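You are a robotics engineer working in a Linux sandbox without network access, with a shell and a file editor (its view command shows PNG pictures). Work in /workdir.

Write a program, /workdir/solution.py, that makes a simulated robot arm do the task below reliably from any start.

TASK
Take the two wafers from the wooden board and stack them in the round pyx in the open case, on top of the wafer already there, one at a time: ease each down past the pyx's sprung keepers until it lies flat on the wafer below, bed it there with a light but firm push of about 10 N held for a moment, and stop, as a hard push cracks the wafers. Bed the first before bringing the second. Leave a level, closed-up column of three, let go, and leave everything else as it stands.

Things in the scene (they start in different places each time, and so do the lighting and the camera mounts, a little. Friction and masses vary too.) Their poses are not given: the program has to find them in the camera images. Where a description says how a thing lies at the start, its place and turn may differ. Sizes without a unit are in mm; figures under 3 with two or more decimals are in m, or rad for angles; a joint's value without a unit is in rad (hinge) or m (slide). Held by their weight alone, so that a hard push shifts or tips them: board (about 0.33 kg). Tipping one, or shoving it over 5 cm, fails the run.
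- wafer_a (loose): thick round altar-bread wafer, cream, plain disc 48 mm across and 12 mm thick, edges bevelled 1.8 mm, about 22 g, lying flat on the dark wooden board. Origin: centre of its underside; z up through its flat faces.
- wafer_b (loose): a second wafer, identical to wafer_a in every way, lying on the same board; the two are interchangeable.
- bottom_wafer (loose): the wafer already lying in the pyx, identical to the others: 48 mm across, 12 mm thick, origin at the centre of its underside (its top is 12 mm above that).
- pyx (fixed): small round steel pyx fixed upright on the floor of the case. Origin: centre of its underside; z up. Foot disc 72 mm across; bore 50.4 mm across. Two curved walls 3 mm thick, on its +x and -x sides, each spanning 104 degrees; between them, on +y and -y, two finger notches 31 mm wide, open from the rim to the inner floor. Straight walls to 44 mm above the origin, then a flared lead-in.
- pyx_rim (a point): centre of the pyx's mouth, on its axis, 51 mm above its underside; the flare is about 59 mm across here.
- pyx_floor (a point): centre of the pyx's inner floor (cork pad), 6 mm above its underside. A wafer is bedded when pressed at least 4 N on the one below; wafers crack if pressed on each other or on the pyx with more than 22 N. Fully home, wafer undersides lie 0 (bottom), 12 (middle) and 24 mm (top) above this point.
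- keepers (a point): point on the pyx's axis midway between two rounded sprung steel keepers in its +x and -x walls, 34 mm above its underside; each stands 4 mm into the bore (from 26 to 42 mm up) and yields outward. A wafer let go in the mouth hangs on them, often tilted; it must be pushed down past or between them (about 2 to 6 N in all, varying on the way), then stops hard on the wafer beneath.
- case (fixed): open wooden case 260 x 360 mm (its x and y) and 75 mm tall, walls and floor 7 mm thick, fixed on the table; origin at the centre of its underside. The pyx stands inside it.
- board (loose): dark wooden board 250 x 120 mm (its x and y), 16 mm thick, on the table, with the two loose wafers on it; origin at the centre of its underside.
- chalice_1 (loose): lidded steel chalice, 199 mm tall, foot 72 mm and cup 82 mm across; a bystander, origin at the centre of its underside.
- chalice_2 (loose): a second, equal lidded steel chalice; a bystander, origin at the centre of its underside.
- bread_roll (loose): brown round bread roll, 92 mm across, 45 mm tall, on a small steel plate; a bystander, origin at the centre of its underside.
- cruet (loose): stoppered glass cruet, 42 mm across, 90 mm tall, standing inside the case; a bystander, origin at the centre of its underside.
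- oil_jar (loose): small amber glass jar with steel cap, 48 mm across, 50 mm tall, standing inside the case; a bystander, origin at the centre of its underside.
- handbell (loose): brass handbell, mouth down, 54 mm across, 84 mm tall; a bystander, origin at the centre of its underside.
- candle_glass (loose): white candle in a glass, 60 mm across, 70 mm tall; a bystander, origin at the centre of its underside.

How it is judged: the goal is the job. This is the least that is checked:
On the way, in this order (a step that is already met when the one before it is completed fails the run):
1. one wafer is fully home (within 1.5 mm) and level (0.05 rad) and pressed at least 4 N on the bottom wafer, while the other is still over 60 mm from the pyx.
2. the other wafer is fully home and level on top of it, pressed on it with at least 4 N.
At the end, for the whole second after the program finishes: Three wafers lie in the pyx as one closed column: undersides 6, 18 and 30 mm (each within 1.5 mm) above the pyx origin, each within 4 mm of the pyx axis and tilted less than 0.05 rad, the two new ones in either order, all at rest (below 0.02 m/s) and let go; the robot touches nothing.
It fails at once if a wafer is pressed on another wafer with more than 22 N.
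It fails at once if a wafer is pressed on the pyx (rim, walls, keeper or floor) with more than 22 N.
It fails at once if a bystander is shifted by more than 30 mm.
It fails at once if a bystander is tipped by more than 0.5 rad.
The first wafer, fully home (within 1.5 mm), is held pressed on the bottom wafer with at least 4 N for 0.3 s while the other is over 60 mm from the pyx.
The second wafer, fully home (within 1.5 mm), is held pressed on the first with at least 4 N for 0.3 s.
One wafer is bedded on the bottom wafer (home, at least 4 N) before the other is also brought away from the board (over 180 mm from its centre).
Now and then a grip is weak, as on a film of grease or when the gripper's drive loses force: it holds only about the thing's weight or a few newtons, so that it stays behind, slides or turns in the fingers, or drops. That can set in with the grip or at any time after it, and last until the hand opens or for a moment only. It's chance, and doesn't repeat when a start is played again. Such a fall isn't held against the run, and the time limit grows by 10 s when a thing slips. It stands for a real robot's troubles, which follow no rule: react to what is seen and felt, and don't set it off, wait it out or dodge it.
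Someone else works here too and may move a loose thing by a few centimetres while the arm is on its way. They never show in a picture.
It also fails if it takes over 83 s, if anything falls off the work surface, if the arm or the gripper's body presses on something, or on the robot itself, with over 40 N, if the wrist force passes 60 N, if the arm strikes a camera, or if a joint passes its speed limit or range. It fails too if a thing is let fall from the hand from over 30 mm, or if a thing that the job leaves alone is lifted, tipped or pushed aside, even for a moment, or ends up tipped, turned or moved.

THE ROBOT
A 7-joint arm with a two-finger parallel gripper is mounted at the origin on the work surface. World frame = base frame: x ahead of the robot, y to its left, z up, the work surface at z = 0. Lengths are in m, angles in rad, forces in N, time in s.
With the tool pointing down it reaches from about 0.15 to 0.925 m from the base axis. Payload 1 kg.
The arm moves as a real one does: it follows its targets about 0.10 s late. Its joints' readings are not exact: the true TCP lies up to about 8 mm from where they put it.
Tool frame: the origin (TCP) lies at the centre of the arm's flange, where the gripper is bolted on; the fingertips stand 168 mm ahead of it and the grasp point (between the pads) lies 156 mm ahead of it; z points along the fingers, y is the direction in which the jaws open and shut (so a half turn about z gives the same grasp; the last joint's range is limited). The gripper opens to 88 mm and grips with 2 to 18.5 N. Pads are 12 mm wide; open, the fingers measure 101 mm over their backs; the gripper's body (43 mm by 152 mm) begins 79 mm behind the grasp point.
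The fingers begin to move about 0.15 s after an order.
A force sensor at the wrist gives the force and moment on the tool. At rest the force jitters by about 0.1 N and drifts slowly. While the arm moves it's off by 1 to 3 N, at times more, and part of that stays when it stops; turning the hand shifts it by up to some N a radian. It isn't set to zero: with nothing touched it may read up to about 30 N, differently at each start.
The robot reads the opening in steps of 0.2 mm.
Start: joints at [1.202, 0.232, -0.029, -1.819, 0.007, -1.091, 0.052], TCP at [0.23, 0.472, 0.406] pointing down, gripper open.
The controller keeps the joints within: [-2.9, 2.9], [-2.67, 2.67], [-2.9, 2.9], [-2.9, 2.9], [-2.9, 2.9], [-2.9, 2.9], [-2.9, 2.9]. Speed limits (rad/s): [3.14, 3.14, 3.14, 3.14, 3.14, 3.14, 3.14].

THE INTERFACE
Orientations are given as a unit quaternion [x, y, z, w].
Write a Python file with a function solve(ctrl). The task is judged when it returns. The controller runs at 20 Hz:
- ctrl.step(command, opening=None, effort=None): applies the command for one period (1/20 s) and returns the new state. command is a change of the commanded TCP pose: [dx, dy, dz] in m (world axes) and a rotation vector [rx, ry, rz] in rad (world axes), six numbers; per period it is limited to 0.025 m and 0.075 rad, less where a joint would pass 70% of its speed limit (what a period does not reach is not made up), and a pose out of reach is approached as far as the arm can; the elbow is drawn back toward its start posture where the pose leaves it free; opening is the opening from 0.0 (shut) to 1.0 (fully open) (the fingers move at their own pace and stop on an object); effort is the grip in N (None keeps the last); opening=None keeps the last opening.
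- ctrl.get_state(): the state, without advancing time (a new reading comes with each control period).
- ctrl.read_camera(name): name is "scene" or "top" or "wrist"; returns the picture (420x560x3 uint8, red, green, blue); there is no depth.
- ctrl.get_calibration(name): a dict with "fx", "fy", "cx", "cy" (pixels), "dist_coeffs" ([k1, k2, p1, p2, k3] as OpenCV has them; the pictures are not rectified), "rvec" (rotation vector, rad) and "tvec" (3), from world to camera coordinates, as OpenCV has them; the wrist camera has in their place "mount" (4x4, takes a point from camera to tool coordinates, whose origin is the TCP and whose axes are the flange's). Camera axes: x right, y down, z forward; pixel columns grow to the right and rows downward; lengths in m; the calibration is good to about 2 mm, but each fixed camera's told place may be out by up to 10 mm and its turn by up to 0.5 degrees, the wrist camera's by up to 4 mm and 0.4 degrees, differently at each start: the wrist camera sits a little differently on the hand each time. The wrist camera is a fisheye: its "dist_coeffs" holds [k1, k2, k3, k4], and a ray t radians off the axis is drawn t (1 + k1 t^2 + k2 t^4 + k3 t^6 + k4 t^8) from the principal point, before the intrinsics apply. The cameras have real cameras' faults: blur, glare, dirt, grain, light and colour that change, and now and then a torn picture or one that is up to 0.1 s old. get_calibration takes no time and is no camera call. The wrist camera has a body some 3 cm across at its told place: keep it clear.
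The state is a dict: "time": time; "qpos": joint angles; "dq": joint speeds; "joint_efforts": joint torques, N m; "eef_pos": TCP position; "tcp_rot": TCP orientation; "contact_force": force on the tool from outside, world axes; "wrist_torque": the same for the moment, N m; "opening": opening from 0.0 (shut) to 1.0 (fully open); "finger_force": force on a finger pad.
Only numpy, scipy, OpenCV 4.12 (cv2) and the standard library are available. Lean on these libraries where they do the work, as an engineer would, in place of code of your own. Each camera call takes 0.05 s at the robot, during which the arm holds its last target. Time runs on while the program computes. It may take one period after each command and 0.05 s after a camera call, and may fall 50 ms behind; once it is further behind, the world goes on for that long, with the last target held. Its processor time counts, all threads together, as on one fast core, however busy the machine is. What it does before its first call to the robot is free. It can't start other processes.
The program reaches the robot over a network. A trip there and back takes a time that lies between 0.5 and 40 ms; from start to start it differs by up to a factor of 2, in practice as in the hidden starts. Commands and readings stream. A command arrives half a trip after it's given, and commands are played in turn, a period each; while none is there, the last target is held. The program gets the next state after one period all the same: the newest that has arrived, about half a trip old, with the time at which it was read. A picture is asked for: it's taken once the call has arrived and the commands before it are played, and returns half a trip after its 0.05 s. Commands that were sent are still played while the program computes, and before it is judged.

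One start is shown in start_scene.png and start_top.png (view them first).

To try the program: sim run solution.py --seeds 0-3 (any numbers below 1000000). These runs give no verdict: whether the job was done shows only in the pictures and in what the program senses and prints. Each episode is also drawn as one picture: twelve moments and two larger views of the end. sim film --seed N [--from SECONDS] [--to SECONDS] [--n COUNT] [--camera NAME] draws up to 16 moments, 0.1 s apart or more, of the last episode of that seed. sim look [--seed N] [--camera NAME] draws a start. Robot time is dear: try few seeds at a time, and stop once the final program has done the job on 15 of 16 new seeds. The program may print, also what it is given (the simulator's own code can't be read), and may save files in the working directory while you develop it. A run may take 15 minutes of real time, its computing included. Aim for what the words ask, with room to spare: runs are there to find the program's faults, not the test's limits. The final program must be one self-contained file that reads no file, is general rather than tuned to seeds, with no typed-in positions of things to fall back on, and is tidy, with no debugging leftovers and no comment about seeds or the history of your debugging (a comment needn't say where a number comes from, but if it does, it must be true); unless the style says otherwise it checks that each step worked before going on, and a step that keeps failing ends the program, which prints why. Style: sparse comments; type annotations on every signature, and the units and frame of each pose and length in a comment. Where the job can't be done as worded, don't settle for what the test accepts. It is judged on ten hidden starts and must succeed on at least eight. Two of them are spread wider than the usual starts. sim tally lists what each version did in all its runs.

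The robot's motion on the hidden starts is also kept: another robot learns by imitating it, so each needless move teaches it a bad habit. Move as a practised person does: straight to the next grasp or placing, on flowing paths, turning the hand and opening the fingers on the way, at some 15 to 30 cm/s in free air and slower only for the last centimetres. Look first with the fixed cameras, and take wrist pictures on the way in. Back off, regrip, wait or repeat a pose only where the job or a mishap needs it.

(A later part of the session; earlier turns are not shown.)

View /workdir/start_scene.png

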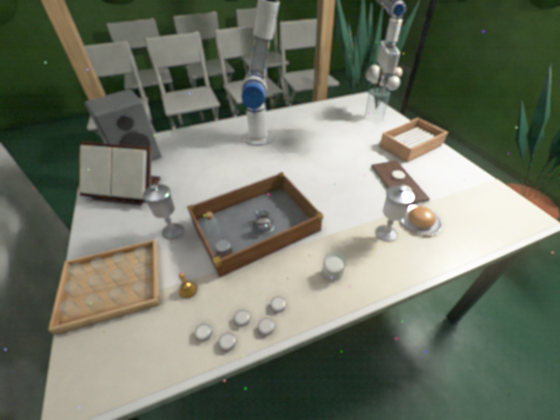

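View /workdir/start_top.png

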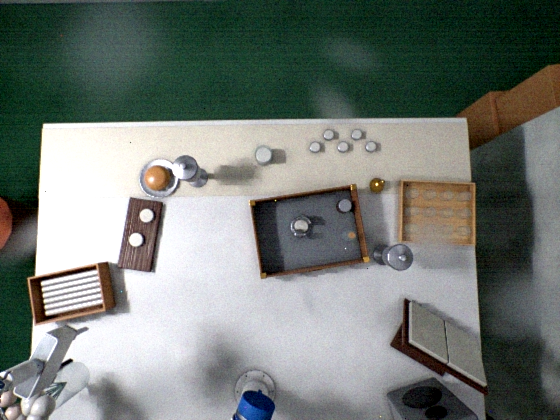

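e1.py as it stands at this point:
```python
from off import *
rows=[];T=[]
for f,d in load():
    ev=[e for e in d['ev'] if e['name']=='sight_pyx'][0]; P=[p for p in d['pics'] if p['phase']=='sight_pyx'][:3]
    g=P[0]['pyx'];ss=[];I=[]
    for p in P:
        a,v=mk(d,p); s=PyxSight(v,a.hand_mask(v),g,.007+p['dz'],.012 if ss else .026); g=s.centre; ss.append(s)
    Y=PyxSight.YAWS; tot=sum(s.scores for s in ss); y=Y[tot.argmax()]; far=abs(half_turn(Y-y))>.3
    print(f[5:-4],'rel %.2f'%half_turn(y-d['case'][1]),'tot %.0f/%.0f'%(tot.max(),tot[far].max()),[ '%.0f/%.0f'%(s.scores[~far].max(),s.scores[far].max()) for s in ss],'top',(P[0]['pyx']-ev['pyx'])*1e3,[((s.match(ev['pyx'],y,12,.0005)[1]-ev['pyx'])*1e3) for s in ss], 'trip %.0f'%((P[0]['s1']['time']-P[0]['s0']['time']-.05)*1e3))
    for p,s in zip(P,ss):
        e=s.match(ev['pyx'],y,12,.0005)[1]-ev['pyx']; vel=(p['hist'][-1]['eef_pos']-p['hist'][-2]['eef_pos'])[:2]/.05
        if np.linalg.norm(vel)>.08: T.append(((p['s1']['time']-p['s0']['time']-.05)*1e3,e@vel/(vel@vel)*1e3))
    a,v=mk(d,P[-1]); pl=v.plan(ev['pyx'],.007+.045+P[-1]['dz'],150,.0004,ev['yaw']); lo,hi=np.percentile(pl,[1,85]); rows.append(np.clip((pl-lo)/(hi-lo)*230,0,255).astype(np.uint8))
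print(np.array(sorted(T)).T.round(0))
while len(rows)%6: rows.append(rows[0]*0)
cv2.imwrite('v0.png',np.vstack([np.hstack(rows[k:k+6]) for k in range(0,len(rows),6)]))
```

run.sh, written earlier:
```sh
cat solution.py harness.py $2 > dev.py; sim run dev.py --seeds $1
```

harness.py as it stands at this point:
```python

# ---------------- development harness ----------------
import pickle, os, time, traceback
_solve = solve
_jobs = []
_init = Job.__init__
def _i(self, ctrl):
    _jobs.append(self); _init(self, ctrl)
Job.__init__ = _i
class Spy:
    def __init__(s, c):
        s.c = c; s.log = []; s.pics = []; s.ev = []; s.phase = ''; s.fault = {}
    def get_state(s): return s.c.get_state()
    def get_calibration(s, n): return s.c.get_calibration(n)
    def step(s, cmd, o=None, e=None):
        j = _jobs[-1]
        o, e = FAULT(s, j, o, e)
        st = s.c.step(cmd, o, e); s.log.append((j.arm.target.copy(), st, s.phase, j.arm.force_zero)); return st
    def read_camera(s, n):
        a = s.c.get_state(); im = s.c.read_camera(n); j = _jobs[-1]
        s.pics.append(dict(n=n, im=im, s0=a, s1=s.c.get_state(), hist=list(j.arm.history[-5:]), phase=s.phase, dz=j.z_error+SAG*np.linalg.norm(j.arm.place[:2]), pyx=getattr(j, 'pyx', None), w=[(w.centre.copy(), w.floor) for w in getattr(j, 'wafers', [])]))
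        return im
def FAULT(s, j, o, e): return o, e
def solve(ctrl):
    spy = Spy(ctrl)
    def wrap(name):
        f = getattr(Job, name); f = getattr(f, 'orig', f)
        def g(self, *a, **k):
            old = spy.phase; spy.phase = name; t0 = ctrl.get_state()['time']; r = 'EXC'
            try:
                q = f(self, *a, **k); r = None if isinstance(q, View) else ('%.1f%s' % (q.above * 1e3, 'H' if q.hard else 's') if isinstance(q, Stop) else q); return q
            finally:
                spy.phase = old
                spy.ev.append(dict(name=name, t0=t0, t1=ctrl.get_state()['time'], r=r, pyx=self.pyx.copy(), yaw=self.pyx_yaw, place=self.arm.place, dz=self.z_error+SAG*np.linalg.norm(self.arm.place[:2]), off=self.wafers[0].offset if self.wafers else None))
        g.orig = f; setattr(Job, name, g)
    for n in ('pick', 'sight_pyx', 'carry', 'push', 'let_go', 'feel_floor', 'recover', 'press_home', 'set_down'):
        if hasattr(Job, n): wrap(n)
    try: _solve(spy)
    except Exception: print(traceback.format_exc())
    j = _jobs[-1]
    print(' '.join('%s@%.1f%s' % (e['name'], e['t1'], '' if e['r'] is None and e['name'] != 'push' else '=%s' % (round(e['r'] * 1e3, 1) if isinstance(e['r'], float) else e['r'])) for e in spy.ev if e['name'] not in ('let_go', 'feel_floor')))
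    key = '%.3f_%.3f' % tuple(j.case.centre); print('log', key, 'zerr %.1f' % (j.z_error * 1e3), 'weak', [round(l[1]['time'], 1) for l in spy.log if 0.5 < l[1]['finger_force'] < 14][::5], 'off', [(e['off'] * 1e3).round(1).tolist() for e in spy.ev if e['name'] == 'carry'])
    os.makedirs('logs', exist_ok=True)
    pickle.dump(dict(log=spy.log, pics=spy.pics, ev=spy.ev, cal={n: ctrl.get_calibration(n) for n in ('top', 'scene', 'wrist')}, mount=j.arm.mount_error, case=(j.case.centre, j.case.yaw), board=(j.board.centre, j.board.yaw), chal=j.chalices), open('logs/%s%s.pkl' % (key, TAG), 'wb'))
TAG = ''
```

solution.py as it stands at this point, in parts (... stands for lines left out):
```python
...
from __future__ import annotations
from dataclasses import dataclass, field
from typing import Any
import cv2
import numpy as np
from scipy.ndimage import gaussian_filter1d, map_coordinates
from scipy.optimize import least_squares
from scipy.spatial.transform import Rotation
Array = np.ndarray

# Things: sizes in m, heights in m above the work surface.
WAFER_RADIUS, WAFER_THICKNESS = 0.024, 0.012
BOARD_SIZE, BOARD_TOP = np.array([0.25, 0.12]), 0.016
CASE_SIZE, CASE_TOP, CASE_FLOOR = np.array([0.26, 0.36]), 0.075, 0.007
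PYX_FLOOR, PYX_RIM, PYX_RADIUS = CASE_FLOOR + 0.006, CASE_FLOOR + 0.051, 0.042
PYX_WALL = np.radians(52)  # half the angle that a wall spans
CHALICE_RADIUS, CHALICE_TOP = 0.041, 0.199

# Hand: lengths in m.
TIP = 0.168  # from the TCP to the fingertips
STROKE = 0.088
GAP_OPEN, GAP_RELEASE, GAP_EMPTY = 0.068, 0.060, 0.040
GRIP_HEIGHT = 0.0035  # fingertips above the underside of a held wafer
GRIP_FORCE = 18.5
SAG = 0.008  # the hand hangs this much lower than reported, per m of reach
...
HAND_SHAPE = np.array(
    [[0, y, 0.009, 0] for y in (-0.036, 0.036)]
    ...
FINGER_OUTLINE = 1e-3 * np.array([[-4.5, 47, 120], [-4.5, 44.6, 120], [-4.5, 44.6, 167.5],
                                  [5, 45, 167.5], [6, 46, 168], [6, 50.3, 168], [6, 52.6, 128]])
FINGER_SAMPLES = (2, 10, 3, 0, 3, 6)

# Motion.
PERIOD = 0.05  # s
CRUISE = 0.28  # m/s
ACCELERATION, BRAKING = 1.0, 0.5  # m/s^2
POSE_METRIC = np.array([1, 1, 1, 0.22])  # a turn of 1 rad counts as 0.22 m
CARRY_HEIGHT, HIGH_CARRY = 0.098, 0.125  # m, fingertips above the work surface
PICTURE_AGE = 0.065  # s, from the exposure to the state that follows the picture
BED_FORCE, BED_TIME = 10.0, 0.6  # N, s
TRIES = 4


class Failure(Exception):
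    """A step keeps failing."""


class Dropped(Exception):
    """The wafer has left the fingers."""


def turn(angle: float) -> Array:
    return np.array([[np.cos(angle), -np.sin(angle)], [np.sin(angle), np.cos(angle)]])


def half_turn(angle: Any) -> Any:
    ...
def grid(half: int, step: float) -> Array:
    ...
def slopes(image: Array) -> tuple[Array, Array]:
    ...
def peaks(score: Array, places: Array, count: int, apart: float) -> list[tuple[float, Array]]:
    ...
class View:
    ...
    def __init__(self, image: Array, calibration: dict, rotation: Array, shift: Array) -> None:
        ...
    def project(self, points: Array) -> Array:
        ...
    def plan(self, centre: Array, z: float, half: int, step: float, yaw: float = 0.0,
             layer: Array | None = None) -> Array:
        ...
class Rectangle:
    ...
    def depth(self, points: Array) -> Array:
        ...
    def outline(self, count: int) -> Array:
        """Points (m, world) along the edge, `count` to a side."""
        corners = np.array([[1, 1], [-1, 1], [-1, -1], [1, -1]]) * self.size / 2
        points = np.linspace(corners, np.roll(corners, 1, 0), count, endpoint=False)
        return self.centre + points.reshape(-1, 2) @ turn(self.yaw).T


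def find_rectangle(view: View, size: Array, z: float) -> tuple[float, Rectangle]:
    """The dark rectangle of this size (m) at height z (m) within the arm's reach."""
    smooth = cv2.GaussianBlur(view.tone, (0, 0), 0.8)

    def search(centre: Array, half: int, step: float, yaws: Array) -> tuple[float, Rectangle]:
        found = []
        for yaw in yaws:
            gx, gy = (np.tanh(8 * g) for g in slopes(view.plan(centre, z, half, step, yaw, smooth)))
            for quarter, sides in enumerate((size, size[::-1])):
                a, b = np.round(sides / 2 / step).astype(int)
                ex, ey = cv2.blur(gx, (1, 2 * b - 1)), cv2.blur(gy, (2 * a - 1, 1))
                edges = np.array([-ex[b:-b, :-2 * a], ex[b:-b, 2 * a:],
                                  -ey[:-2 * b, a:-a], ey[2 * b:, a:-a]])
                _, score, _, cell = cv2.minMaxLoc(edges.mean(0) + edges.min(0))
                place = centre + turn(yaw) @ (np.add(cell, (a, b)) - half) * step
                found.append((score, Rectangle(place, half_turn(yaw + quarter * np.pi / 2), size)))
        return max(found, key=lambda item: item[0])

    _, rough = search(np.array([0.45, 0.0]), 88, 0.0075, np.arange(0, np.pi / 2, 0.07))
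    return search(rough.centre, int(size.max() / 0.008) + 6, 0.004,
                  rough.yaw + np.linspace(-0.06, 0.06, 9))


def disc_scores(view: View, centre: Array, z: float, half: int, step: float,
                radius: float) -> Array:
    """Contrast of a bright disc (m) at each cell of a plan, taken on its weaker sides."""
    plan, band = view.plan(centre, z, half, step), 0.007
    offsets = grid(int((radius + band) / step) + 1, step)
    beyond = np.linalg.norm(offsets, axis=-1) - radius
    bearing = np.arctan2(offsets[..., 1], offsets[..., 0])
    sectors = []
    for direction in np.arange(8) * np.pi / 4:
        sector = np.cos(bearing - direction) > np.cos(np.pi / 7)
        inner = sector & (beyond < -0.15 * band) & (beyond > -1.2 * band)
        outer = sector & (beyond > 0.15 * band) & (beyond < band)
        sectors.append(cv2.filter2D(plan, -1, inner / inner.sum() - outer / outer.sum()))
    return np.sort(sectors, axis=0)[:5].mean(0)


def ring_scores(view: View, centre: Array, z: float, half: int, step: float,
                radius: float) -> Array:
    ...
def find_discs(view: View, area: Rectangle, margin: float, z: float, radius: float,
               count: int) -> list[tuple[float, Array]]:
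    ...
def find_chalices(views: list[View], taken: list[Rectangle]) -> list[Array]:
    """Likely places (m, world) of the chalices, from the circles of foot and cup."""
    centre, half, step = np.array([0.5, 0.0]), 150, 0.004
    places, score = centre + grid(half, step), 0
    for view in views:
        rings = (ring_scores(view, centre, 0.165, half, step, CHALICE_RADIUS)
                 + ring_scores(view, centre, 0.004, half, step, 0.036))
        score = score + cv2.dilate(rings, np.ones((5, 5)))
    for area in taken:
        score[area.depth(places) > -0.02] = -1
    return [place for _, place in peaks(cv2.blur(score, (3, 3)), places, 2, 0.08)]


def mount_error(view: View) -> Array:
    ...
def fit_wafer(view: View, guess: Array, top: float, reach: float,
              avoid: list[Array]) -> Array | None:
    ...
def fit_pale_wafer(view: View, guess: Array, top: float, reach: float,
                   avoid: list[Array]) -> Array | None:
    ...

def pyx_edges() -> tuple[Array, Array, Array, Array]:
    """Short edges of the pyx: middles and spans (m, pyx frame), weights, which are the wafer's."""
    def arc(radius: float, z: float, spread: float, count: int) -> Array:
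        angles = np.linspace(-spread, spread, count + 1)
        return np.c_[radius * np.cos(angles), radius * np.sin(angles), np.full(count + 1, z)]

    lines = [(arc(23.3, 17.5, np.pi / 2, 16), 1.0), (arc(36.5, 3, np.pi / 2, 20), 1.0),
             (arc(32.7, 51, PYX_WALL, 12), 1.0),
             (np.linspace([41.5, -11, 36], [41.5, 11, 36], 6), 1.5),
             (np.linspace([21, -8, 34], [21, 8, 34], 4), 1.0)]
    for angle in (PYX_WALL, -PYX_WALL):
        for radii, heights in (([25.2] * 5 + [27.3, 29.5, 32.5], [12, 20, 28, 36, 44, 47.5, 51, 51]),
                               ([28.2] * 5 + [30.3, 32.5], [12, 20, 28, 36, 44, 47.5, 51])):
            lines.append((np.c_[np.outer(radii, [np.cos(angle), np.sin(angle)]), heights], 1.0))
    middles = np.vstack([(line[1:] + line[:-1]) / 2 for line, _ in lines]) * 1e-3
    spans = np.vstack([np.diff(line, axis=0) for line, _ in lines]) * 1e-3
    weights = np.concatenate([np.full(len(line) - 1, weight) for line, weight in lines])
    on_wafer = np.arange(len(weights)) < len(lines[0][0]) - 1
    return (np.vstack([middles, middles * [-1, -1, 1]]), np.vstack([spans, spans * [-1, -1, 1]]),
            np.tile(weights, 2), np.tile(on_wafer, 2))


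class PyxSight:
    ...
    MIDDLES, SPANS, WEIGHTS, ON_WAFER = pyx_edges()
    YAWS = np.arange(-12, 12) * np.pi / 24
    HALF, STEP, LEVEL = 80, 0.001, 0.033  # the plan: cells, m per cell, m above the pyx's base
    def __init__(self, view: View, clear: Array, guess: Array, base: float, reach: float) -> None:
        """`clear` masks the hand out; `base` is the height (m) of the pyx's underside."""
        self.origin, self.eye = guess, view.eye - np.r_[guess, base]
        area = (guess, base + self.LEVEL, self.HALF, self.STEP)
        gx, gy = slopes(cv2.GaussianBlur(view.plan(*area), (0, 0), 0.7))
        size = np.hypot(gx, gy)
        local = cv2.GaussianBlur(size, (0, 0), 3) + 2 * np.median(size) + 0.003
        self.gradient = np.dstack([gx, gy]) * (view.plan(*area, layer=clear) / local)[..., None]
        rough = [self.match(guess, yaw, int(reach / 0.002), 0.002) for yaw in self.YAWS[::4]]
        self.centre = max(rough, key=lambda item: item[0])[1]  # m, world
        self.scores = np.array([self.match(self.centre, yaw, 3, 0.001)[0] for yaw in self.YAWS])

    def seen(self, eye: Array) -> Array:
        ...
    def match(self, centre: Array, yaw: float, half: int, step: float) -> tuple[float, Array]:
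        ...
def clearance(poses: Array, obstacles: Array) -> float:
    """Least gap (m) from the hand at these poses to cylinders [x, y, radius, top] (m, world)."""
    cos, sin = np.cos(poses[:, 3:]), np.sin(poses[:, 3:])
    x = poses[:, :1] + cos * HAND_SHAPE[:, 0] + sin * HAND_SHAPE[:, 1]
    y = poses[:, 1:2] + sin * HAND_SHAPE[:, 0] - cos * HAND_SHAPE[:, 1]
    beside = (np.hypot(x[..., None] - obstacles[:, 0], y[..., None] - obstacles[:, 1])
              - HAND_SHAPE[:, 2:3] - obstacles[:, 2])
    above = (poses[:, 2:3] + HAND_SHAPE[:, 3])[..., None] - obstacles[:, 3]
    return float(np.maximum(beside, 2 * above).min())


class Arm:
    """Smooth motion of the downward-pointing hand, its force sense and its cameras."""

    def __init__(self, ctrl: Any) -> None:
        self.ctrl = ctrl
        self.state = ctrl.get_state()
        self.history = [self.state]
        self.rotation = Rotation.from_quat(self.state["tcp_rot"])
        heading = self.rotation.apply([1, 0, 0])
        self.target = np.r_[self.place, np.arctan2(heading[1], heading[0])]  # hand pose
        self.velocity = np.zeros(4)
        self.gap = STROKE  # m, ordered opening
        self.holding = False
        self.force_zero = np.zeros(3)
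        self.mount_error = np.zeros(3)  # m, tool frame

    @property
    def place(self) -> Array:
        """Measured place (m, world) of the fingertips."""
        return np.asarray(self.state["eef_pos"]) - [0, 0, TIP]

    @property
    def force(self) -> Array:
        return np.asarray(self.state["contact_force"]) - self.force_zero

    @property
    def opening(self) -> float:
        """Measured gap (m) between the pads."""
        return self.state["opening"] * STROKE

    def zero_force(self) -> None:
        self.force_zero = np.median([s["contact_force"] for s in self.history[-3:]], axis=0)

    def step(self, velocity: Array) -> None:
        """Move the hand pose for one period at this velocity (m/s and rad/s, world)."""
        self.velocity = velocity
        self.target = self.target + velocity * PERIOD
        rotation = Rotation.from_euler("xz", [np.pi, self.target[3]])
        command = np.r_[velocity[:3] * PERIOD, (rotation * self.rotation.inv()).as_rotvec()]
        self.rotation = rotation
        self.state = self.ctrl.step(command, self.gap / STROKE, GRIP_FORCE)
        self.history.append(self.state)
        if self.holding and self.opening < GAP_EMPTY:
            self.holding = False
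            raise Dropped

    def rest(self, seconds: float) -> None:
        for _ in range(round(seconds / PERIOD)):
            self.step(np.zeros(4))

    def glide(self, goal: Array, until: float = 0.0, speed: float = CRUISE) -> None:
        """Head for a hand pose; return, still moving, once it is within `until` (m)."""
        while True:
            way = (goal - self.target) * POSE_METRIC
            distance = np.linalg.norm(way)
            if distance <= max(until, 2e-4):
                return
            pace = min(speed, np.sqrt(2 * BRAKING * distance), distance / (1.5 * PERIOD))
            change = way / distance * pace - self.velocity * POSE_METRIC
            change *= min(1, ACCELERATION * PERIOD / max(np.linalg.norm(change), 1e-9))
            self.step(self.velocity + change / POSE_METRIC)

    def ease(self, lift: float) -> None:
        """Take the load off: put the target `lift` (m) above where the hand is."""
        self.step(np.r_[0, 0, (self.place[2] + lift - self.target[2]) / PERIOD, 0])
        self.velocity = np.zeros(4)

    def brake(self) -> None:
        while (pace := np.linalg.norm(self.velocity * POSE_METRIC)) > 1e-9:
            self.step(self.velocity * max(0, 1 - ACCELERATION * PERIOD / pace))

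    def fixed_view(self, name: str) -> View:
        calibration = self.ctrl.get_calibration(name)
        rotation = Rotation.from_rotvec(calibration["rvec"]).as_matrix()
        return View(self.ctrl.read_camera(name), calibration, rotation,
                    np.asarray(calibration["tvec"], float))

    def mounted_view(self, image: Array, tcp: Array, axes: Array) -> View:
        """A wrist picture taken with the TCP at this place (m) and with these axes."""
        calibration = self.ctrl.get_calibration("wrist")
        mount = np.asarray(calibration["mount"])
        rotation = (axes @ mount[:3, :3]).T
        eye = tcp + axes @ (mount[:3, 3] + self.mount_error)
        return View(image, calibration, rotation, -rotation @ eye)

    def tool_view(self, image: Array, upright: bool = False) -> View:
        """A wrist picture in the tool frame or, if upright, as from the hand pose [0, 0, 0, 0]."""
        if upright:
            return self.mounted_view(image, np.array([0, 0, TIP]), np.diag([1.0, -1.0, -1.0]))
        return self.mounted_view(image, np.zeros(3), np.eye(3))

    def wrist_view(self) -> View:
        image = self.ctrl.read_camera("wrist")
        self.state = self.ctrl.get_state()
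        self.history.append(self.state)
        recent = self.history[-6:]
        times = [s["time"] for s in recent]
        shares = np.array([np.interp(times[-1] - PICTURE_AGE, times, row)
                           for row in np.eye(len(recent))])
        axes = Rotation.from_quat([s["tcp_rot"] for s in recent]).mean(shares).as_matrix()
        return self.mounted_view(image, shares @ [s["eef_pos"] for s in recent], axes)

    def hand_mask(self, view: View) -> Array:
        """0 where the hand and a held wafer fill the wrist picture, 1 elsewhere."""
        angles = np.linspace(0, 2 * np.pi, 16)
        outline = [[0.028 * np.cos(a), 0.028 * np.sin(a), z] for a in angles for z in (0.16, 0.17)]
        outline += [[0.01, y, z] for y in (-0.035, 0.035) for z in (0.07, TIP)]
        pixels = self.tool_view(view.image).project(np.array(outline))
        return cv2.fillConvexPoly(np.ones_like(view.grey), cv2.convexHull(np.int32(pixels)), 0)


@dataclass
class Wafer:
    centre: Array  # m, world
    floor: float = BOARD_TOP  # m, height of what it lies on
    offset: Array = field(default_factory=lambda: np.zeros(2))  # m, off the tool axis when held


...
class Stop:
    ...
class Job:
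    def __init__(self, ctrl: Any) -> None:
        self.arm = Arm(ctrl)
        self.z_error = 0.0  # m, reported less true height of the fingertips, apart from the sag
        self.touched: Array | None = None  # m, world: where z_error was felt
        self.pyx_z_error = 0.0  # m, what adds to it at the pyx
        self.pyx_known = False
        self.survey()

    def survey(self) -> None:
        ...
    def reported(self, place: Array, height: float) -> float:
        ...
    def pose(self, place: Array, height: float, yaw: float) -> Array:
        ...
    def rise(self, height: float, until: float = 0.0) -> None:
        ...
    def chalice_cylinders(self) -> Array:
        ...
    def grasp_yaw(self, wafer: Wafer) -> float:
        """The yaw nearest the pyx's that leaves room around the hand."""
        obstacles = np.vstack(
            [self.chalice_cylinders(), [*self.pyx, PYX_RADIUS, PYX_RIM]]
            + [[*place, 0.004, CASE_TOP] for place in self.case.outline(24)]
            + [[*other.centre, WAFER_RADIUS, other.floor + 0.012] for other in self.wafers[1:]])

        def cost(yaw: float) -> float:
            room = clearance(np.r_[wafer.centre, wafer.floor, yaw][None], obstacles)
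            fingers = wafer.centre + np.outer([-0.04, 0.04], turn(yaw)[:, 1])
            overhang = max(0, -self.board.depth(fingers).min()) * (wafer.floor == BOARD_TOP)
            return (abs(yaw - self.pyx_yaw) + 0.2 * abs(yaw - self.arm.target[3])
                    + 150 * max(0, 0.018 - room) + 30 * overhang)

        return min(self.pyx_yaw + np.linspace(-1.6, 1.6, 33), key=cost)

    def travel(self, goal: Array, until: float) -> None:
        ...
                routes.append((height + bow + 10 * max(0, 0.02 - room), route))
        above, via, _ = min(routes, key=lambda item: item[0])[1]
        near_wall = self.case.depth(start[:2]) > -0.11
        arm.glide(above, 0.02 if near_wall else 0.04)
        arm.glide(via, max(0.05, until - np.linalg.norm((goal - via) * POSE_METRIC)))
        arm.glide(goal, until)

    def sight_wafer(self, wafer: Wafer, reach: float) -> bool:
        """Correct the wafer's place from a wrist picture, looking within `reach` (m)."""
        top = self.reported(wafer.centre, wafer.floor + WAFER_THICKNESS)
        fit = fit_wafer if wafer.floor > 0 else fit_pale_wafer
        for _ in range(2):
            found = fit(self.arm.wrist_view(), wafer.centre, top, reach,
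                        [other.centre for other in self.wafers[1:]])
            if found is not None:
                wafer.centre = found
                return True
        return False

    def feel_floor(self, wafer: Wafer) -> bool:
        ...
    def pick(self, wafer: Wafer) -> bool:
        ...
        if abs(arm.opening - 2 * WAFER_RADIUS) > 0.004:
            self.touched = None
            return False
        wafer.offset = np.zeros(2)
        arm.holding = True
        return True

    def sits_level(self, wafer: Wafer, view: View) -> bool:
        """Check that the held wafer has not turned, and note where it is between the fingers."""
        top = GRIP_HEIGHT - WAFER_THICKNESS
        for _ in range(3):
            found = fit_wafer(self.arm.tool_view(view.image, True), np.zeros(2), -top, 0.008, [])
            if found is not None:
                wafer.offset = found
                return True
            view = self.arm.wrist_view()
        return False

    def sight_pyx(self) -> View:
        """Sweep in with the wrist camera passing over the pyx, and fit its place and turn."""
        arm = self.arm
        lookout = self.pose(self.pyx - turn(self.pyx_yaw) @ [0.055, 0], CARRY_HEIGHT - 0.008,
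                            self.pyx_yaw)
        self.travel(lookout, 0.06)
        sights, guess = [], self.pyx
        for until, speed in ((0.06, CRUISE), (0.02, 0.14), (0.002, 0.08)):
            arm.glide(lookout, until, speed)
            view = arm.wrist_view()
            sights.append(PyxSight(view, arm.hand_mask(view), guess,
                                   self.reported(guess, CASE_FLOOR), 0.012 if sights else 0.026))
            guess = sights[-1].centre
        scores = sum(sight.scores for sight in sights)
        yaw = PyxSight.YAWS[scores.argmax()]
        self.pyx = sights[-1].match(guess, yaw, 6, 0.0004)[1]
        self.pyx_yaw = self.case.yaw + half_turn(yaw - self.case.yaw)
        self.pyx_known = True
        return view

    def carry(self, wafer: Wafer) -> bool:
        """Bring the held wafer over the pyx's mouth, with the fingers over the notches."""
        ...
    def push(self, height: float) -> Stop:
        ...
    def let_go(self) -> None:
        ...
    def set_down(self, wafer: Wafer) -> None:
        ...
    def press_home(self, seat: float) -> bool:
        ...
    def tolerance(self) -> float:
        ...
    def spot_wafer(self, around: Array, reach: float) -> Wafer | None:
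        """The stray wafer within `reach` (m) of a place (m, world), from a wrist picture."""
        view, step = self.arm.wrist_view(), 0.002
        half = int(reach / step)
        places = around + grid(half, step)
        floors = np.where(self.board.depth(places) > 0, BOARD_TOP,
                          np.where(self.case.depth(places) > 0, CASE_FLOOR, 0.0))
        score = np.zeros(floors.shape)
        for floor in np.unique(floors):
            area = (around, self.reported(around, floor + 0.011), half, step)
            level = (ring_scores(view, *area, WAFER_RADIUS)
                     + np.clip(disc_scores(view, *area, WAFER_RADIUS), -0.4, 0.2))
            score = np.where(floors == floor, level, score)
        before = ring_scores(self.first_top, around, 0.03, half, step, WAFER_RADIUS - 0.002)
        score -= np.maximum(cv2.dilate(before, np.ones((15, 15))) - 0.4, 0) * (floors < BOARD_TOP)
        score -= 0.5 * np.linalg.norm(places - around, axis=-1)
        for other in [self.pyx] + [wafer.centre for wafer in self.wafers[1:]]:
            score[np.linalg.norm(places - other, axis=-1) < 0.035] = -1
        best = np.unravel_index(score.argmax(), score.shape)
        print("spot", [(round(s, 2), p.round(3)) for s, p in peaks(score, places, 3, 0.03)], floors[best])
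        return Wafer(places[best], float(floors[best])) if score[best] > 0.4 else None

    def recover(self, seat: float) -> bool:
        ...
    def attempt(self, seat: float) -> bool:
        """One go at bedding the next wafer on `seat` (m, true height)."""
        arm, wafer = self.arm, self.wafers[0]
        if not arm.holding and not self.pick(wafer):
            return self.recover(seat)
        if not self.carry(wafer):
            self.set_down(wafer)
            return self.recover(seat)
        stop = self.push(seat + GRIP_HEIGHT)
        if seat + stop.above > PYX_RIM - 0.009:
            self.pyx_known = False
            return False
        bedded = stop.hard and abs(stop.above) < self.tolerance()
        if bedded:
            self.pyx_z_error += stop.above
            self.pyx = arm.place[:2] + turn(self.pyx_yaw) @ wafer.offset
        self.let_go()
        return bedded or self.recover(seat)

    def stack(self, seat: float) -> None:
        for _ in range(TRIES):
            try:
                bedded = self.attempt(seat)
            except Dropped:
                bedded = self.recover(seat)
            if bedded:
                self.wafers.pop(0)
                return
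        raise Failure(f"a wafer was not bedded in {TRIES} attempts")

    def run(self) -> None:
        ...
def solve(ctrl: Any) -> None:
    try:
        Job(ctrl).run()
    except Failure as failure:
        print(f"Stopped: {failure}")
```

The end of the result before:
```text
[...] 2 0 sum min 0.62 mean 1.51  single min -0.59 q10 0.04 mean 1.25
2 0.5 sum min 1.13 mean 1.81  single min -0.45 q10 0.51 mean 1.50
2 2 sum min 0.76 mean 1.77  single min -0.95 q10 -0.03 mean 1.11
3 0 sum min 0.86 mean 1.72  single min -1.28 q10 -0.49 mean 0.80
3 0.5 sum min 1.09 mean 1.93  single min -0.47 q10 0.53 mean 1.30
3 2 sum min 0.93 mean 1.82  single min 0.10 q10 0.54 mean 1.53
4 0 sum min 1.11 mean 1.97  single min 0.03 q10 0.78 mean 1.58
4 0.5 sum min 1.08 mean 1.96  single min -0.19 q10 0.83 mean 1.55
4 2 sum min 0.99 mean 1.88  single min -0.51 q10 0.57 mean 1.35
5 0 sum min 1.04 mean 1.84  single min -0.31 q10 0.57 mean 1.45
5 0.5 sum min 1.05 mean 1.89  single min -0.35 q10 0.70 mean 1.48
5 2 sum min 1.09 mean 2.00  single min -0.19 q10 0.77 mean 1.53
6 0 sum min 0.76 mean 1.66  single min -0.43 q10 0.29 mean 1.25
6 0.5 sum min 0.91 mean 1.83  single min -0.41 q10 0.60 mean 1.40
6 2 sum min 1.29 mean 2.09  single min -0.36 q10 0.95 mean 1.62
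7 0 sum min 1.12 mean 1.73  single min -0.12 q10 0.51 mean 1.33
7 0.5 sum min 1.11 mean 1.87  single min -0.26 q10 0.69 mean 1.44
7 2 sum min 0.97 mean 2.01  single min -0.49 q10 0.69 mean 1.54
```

```bash
cd /workdir; python3 - <<'E'
s=open('solution.py').read()
def rep(a,b):
    global s
    assert s.count(a)==1,(s.count(a),a); s=s.replace(a,b)
def between(a,b,new):
    global s
    i=s.index(a); j=s.index(b,i); s=s[:i]+new+s[j:]
between('    lines = [(arc(23.3','    middles = np.vstack','''    def end(angle: float, radii: list[float], heights: list[float]) -> Array:
        return np.c_[np.outer(radii, [np.cos(angle), np.sin(angle)]), heights]

    # In mm: the bottom wafer, the foot, the rim, a keeper's back, the ends of a wall.
    lines = [(arc(23.3, 17.5, np.pi / 2, 16), 1.0), (arc(36.5, 3, np.pi / 2, 20), 0.7),
             (arc(32.7, 51, PYX_WALL, 12), 1.0),
             (np.linspace([41.5, -11, 36], [41.5, 11, 36], 6), 2.0)]
    for angle in (PYX_WALL, -PYX_WALL):
        lines += [(end(angle, [25.2] * 5, [12, 20, 28, 36, 44]), 1.5),
                  (end(angle, [25.2, 27.3, 29.5, 32.5], [44, 47.5, 51, 51]), 2.2),
                  (end(angle, [28.2] * 5 + [30.3, 32.5], [12, 20, 28, 36, 44, 47.5, 51]), 1.2)]
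''')
rep("PICTURE_AGE = 0.065","PICTURE_AGE = 0.06")
between('def find_rectangle(','def disc_scores','''def match_rectangle(view: View, guess: Rectangle, z: float, half: int, step: float,
                    turns: Array) -> tuple[float, Rectangle]:
    """Best dark rectangle at height z (m) within grid(half, step), turned from the guess."""
    smooth, found = cv2.GaussianBlur(view.tone, (0, 0), 0.8), []
    for yaw in guess.yaw + turns:
        plan = view.plan(guess.centre, z, half, step, yaw, smooth)
        gx, gy = (np.tanh(8 * g) for g in slopes(plan))
        for quarter, sides in enumerate((guess.size, guess.size[::-1])):
            a, b = np.round(sides / 2 / step).astype(int)
            ex, ey = cv2.blur(gx, (1, 2 * b - 1)), cv2.blur(gy, (2 * a - 1, 1))
            edges = np.array([-ex[b:-b, :-2 * a], ex[b:-b, 2 * a:],
                              -ey[:-2 * b, a:-a], ey[2 * b:, a:-a]])
            _, score, _, cell = cv2.minMaxLoc(edges.mean(0) + edges.min(0))
            centre = guess.centre + turn(yaw) @ (np.add(cell, (a, b)) - half) * step
            found.append((score, Rectangle(centre, half_turn(yaw + quarter * np.pi / 2),
                                           guess.size)))
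    return max(found, key=lambda item: item[0])


def refine_rectangle(view: View, guess: Rectangle, z: float) -> tuple[float, Rectangle]:
    half = int((guess.size.max() / 2 + 0.05) / 0.004)
    return match_rectangle(view, guess, z, half, 0.004, np.linspace(-0.08, 0.08, 9))


def find_rectangle(view: View, size: Array, z: float) -> tuple[float, Rectangle]:
    """The dark rectangle of this size (m) at height z (m), anywhere within the arm's reach."""
    anywhere = Rectangle(WORK_CENTRE, 0.0, size)
    _, rough = match_rectangle(view, anywhere, z, int(WORK_RADIUS / 0.0075), 0.0075,
                               np.arange(0, np.pi / 2, 0.07))
    return refine_rectangle(view, rough, z)


''')
rep("# Hand: lengths in m.","WORK_CENTRE, WORK_RADIUS = np.array([0.45, 0.0]), 0.66  # m, world: the area that is searched\n\n# Hand: lengths in m.")
rep("CHALICE_TOP = 0.041, 0.199\n\n","CHALICE_TOP = 0.041, 0.199\n")
rep("np.array([0.5, 0.0]), 150, 0.004","WORK_CENTRE, int(WORK_RADIUS / 0.004), 0.004")
rep("    return [place for _, place in peaks(cv2.blur(score, (3, 3)), places, 2, 0.08)]","""    found = peaks(cv2.blur(score, (3, 3)), places, 4, 0.08)
    return [place for value, place in found if value > found[1][0] - 0.15]""")
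rep('''class Dropped(Exception):
    """The wafer has left the fingers."""
''','''class Mishap(Exception):
    """The wafer has left the fingers, or the hand has run into something."""
''')
rep("raise Dropped","raise Mishap(\"the wafer left the fingers\")")
rep('''            self.step(self.velocity + change / POSE_METRIC)
''','''            self.step(self.velocity + change / POSE_METRIC)
            jolt = np.subtract(self.state["contact_force"], self.history[-6:][0]["contact_force"])
            if not self.eased and np.linalg.norm(jolt) > JOLT:
                self.back_off()
                raise Mishap("the hand ran into something")
''')
rep('''        self.velocity = np.zeros(4)

    def brake''','''        self.velocity, self.eased_at = np.zeros(4), self.state["time"]

    def back_off(self) -> None:
        """Put the target back where the hand was just before it met something."""
        before = np.asarray(self.history[-4:][0]["eef_pos"]) - [0, 0, TIP]
        for share in (0.5, 1.0):
            self.step(np.r_[share * (before - self.target[:3]) / PERIOD, 0])
        self.velocity, self.eased_at = np.zeros(4), self.state["time"]

    def brake''')
rep("if not self.eased and np.linalg.norm(jolt) > JOLT:","if self.state[\"time\"] > self.eased_at + 0.5 and np.linalg.norm(jolt) > JOLT:")
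rep("        self.holding = False\n        self.force_zero","        self.holding = False\n        self.eased_at = 0.0  # s, when a load was last taken off\n        self.force_zero")
rep("TRIES = 4","JOLT = 10.0  # N, a sudden change of force that ends a free move\nTRIES = 4")
rep("off the tool axis when held\n","off the tool axis when held\n    grip: float = GRIP_HEIGHT  # m, fingertips above its underside when held\n")
rep("self.z_error = 0.0  # m, reported less true height of the fingertips, apart from the sag\n        self.touched: Array | None = None  # m, world: where z_error was felt\n        self.pyx_z_error = 0.0  # m, what adds to it at the pyx","self.z_error = 0.0  # m, reported less true height of the fingertips, apart from the sag\n        self.pyx_z_error = 0.0  # m, what adds to it at the pyx\n        self.board_felt = False")
rep("""for other in self.wafers[1:]])

        def cost""","""for other in self.wafers[1:]]
            + [[*place, 0.002, BOARD_TOP] for place in self.board.outline(16) if wafer.floor == 0])

        def cost""")
between('    def sight_wafer(','    def sits_level','''    def sight_wafer(self, wafer: Wafer, view: View) -> bool:
        """Correct the wafer's place from a wrist picture."""
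        top = self.reported(wafer.centre, wafer.floor + WAFER_THICKNESS)
        fit = fit_wafer if wafer.floor > 0 else fit_pale_wafer
        found = fit(view, wafer.centre, top, 0.07,
                    [other.centre for other in self.wafers if other is not wafer])
        if found is not None:
            wafer.centre = found
        return found is not None

    def reach(self, wafer: Wafer) -> float | None:
        """Bring the open fingers just above the wafer, by sight. Returns the hand's yaw."""
        arm = self.arm
        yaw = self.grasp_yaw(wafer)
        arm.gap = GAP_OPEN
        self.travel(self.pose(wafer.centre, CARRY_HEIGHT, yaw), 0.06)
        view = arm.wrist_view()
        for each in self.wafers:
            self.sight_wafer(each, view)
        yaw = self.grasp_yaw(wafer)
        near_wall = self.case.depth(wafer.centre) > -0.08
        arm.glide(self.pose(wafer.centre, CARRY_HEIGHT - 0.01, yaw), 0.008 if near_wall else 0.03)
        for until, speed in [(0.022, 0.16), (0.004, 0.09)] + [(0.001, 0.09)] * TRIES:
            aim = wafer.centre
            arm.glide(self.pose(aim, wafer.floor + 0.02, yaw), until, speed)
            seen = self.sight_wafer(wafer, arm.wrist_view())
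            moved = np.linalg.norm(wafer.centre - aim)
            if seen and moved < 0.0025 and until < 0.01:
                return yaw
            if moved > 0.012:
                yaw = self.grasp_yaw(wafer)
        return None

    def feel_floor(self, wafer: Wafer) -> bool:
        """Touch down beside the wafer to learn the height of what it lies on."""
        arm = self.arm
        for count in range(36):
            drift = np.clip(4 * (wafer.centre - arm.target[:2]), -0.01, 0.01)
            arm.step(np.r_[drift, -0.013, 0])
            if count == 2:
                arm.zero_force()
            if count > 2 and arm.force[2] > 3:
                error = arm.place[2] - self.reported(wafer.centre, wafer.floor)
                arm.ease(GRIP_HEIGHT)
                if not self.board_felt and abs(error) < 0.009:
                    self.z_error, self.board_felt = self.z_error + error, True
                    return True
                return abs(error) < 0.004
        return False

    def pick(self, wafer: Wafer) -> bool:
        arm = self.arm
        yaw = self.reach(wafer)
        if yaw is None:
            return False
        if not self.board_felt or wafer.floor != BOARD_TOP:
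            arm.glide(self.pose(wafer.centre, wafer.floor + 0.005, yaw), 0.002, 0.05)
            if not self.feel_floor(wafer):
                return False
        arm.glide(self.pose(wafer.centre, wafer.floor + GRIP_HEIGHT, yaw), 0, 0.06)
        arm.gap = 0.0
        for _ in range(20):
            arm.rest(PERIOD)
            gaps = [state["opening"] * STROKE for state in arm.history[-2:]]
            if max(gaps) < 2 * WAFER_RADIUS + 0.002 and np.ptp(gaps) < 0.001:
                break
        wafer.grip = arm.place[2] - self.reported(wafer.centre, wafer.floor)
        arm.holding = abs(arm.opening - 2 * WAFER_RADIUS) < 0.004
        return arm.holding

''')
rep("        top = GRIP_HEIGHT - WAFER_THICKNESS\n","        top = WAFER_THICKNESS - wafer.grip\n")
rep("np.zeros(2), -top, 0.008","np.zeros(2), top, 0.008")
between("        sights, guess = [], self.pyx","        self.pyx_known = True","""        sights, guess = [], self.pyx
        for until, speed in [(0.06, CRUISE), (0.02, 0.14)] + [(0.002, 0.08)] * TRIES:
            arm.glide(lookout, until, speed)
            view = arm.wrist_view()
            sights.append(PyxSight(view, arm.hand_mask(view), guess,
                                   self.reported(guess, CASE_FLOOR), 0.03))
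            moved, guess = np.linalg.norm(sights[-1].centre - guess), sights[-1].centre
            if until < 0.01 and moved < 0.003:
                break
        scores = sum(sight.scores for sight in sights)
        for blocked in self.blocked_yaws:
            scores[abs(half_turn(PyxSight.YAWS - blocked)) < 0.3] *= 0.8
        yaw = PyxSight.YAWS[scores.argmax()]
        self.pyx = sights[-1].match(guess, yaw, 6, 0.0004)[1]
        self.pyx_yaw = self.case.yaw + half_turn(yaw - self.case.yaw)
""")
rep("        self.pyx_known = False\n        self.survey()","        self.pyx_known = False\n        self.blocked_yaws: list[float] = []  # hand yaws at which the pyx's rim stopped the hand\n        self.survey()")
rep("stop = self.push(seat + GRIP_HEIGHT)","stop = self.push(seat + wafer.grip)")
rep("            self.pyx_known = False\n            return False","            self.pyx_known = False\n            self.blocked_yaws.append(self.pyx_yaw)\n            return False")
rep("""            except Dropped:
                bedded = self.recover(seat)
""","""            except Mishap as mishap:
                print(f"At {self.arm.state['time']:.1f} s {mishap}.")
                bedded = not self.arm.holding and self.recover(seat)
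""")
rep("""        half = int(reach / step)
        places = around + grid(half, step)
""","""        score, board = refine_rectangle(view, self.board, self.reported(around, BOARD_TOP))
        if score > 1.0:
            self.board = board
        score, case = refine_rectangle(view, self.case, self.reported(around, CASE_TOP))
        if score > 1.0:
            self.case = case
        half = int(reach / step)
        places = around + grid(half, step)
""")
rep('''    except Failure as failure:''','''    except (Failure, Mishap) as failure:''')
rep("""        rough = [self.match(guess, yaw, int(reach / 0.002), 0.002) for yaw in self.YAWS[::4]]""","""        rough = [self.match(guess, yaw, int(reach / 0.0025), 0.0025) for yaw in self.YAWS[::4]]""")
rep("self.reported(guess, CASE_FLOOR), 0.03))","self.reported(guess, CASE_FLOOR), 0.02 if sights else 0.03))")
open('solution.py','w').write(s)
h=open('harness.py').read()
h=h.replace("key = '%.3f_%.3f' % tuple(j.case.centre)","key = '%.4f_%.4f' % tuple(ctrl.get_calibration('top')['tvec'][:2])")
open('harness.py','w').write(h)
E
python3 e1.py | cut -c1-200
cat > f_drop.py <<'E'
TAG='_drop'
def FAULT(s,j,o,e):
    a=j.arm; f=s.fault; n=len(j.wafers); mode=MODES[2-n] if n else None
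    if n not in f and a.holding:
        dc=j.case.depth(a.place[:2]); db=j.board.depth(a.place[:2]); dp=np.linalg.norm(a.place[:2]-j.pyx); z=a.place[2]
        if (mode=='table' and db<0.05 and z>.07 and np.linalg.norm(a.velocity[:2])>.2) or (mode=='case' and dc>-0.02) or (mode=='stay') or (mode=='mouth' and s.phase=='push') or (mode=='wall' and dc>-.07) or (mode=='near' and dp<.05) or (mode=='weak' and s.phase=='push'):
            f[n]=a.state['time']; print('inject',mode,round(f[n],2))
    if n in f and mode=='weak':
        if a.holding and n+10 not in f: return o,2.0
        f[n+10]=1
    elif n in f and a.state['time']<f[n]+(.3 if mode=='stay' else .12): return .62,e
    return o,e
E
for m in "20 ['table','case']" "21 ['stay','mouth']" "22 ['weak','weak']" "23 ['wall','near']"; do set -- $m; (cat f_drop.py; echo "MODES=$2") > f.py; bash run.sh $1 f.py; done
```

```text
0.445_-0.119 rel -0.47 tot 686/479 ['247/162', '212/156', '227/179'] top [8.  4.4] [array([-1.,  0.]), array([ 0. , -0.5]), array([ 0. , -0.5])] trip 17
0.449_-0.038 rel -0.06 tot 533/350 ['210/160', '159/124', '164/80'] top [-21.6  14. ] [array([0.5, 3. ]), array([0.5, 0.5]), array([0. , 0.5])] trip 8
0.463_-0.259 rel 0.54 tot 595/481 ['216/190', '205/180', '189/139'] top [6.8 8. ] [array([0.5, 2. ]), array([-0.5,  0.5]), array([-0.5,  0. ])] trip 8
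0.487_-0.042 rel -0.57 tot 655/470 ['221/203', '221/147', '213/137'] top [-2.   6.4] [array([-1. ,  2.5]), array([-0.5,  0.5]), array([0.5, 0. ])] trip 17
0.514_-0.180 rel 0.28 tot 685/412 ['234/157', '252/157', '210/129'] top [-2.   0.4] [array([ 1. , -2.5]), array([-0.5, -1.5]), array([-0.5, -0.5])] trip 17
0.518_-0.069 rel 0.42 tot 607/445 ['205/148', '211/162', '195/134'] top [-2.  4.] [array([ 0., -1.]), array([-2., -1.]), array([-1.5, -2.5])] trip 8
0.543_-0.100 rel -0.12 tot 565/389 ['170/103', '204/151', '202/136'] top [1.6 1.6] [array([-1., -2.]), array([-0.5, -1. ]), array([ 0. , -0.5])] trip 17
0.561_-0.019 rel -0.35 tot 657/468 ['216/195', '208/156', '233/178'] top [-4.8  4.8] [array([-0.5, -1.5]), array([0.5, 1. ]), array([ 0. , -0.5])] trip 17
0.568_-0.109 rel -0.22 tot 531/332 ['193/128', '151/123', '186/118'] top [-2.8  0.8] [array([-1.,  2.]), array([0.5, 1. ]), array([ 0.5, -0.5])] trip 8
0.571_-0.138 rel -0.46 tot 715/425 ['259/192', '212/152', '244/135'] top [-9.6  3.2] [array([-1.5, -2.5]), array([ 0., -1.]), array([ 0. , -0.5])] trip 17
0.598_-0.227 rel -0.42 tot 689/497 ['223/169', '235/184', '231/194'] top [ 1.6 -2. ] [array([-1. , -2.5]), array([0.5, 0. ]), array([0., 0.])] trip 17
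0.611_-0.209 rel 0.21 tot 680/454 ['242/148', '222/156', '217/156'] top [7.2 5.6] [array([ 0.5, -1.5]), array([0., 0.]), array([ 0. , -0.5])] trip 8
[[  8.   8.   8.   8.   8.   8.   8.   8.   8.   8.  17.  17.  17.  17.  17.  17.  17.  17.  17.  17.  17.  17.  17.  17.  17.]
 [-11.  -8.  -6.  -4.  -4.   0.   6.  -7.  -5.   4.   6.  -2.   5.   8.  -9.  -6.   1.   1.   3.   5.   5.   7.   8.   9.   9.]]
seed 20: ran (32.43 s, 0.52 s of it while the program computed)
  peaks (forces smoothed over 0.04 s; joint_speed as a share of its limit): {'wrist_N': 10.45, 'joint_speed': 0.35}
  printed:
    inject table 4.67
    At 5.1 s the wafer left the fingers.
    spot [(0.84, array([0.443, 0.163])), (0.42, array([0.395, 0.087])), (0.37, array([0.373, 0.209]))] 0.0
    inject case 21.53
    At 22.1 s the wafer left the fingers.
    spot [(1.15, array([ 0.588, -0.102])), (0.65, array([ 0.528, -0.134])), (0.61, array([ 0.528, -0.19 ]))] 0.007
    pick@4.0=True sight_pyx@5.1=EXC carry@5.1=EXC recover@5.9=False pick@9.1=True sight_pyx@11.4 carry@12.3=True push@16.2=-0.3H pick@20.0=True carry@22.1=False set_down@22.1=EXC recover@22.8=False pick@25.9=True carry@27.6=True push@30.3=-0.1H
    log -0.1251_0.5962 zerr -0.0 weak [3.5, 25.4] off [[0.0, 0.0], [1.0, 1.0], [0.0, 0.0], [0.1, 0.9]]
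seed 20 drawn, picture: /workdir/pics/film_19_20.png
1 run
seed 21: ran (29.86 s, 0.39 s of it while the program computed)
  peaks (forces smoothed over 0.04 s; joint_speed as a share of its limit): {'wrist_N': 11.39, 'joint_speed': 0.23}
  printed:
    inject stay 4.33
    At 4.9 s the wafer left the fingers.
    spot [(1.15, array([0.404, 0.182])), (0.52, array([0.35 , 0.136])), (0.5, array([0.336, 0.23 ]))] 0.016
    inject mouth 24.05
    At 24.5 s the wafer left the fingers.
    pick@4.3=True sight_pyx@4.9=EXC carry@4.9=EXC recover@5.7=False pick@7.5=True sight_pyx@9.5 carry@10.3=True push@13.5=3.0s push@18.5=-0.4H press_home@18.5=True recover@18.5=True pick@21.8=True carry@24.1=True push@24.5=EXC push@28.0=0.0H press_home@28.0=True recover@28.0=True
    log -0.0984_0.6295 zerr 0.0 weak [3.9, 17.1, 17.5, 17.8, 18.0, 18.3, 18.5, 26.6, 26.9, 27.1, 27.4, 27.6, 27.9] off [[0.0, 0.0], [-0.7, 0.7], [1.6, 0.5]]
seed 21 drawn, picture: /workdir/pics/film_20_21.png
1 run
seed 22: ran (31.37 s, 0.23 s of it while the program computed)
  peaks (forces smoothed over 0.04 s; joint_speed as a share of its limit): {'wrist_N': 11.19, 'joint_speed': 0.21}
  printed:
    inject weak 7.22
    inject weak 21.82
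    pick@4.1=True sight_pyx@6.4 carry@7.2=True push@11.1=-4.1s push@16.1=-0.3H press_home@16.1=True recover@16.1=True pick@19.4=True carry@21.8=True push@25.1=-4.0s push@29.5=0.0H press_home@29.5=True recover@29.5=True
    log -0.0833_0.6060 zerr 0.0 weak [3.6, 7.4, 7.7, 7.9, 8.2, 8.4, 8.7, 8.9, 9.2, 9.4, 9.7, 9.9, 10.2, 10.4, 10.7, 10.9, 14.1, 14.4, 14.6, 14.9, 15.2, 15.4, 15.7, 15.9, 21.9, 22.1, 22.4, 22.6, 22.9, 23.1, 23.4, 23.6, 23.9, 24.1, 24.4, 24.6, 24.9, 25.1, 27.9, 28.1, 28.4, 28.6, 28.9, 29.1, 29.4] off [[-0.0, 0.6], [0.7, 0.7]]
seed 22 drawn, picture: /workdir/pics/film_21_22.png
1 run
seed 23: ran (24.31 s, 1.14 s of it while the program computed)
  peaks (forces smoothed over 0.04 s; joint_speed as a share of its limit): {'wrist_N': 6.34, 'joint_speed': 0.34}
  printed:
    inject wall 5.33
    At 5.8 s the wafer left the fingers.
    spot [(0.52, array([ 0.333, -0.034])), (0.48, array([ 0.327, -0.07 ])), (0.35, array([ 0.435, -0.08 ]))] 0.0
    spot [(0.34, array([ 0.199, -0.018])), (0.34, array([ 0.439, -0.078])), (0.32, array([ 0.181, -0.192]))] 0.0
    spot [(0.76, array([ 0.579, -0.342])), (0.28, array([ 0.445, -0.076])), (0.26, array([ 0.513, -0.172]))] 0.007
    spot [(0.65, array([ 0.544, -0.32 ])), (0.43, array([ 0.522, -0.476])), (0.35, array([ 0.496, -0.42 ]))] 0.007
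    spot [(0.7, array([ 0.539, -0.309])), (0.41, array([ 0.427, -0.431])), (0.37, array([ 0.337, -0.197]))] 0.007
    Stopped: a wafer was not bedded in 4 attempts
    pick@4.3=True sight_pyx@5.8=EXC carry@5.8=EXC recover@6.5=False pick@10.0=False recover@12.7=False pick@17.9=False recover@19.0=False pick@21.9=False recover@23.0=False
    log -0.1151_0.5924 zerr 0.1 weak [3.9, 21.4] off [[0.0, 0.0]]
seed 23 drawn, picture: /workdir/pics/film_22_23.png
1 run
```

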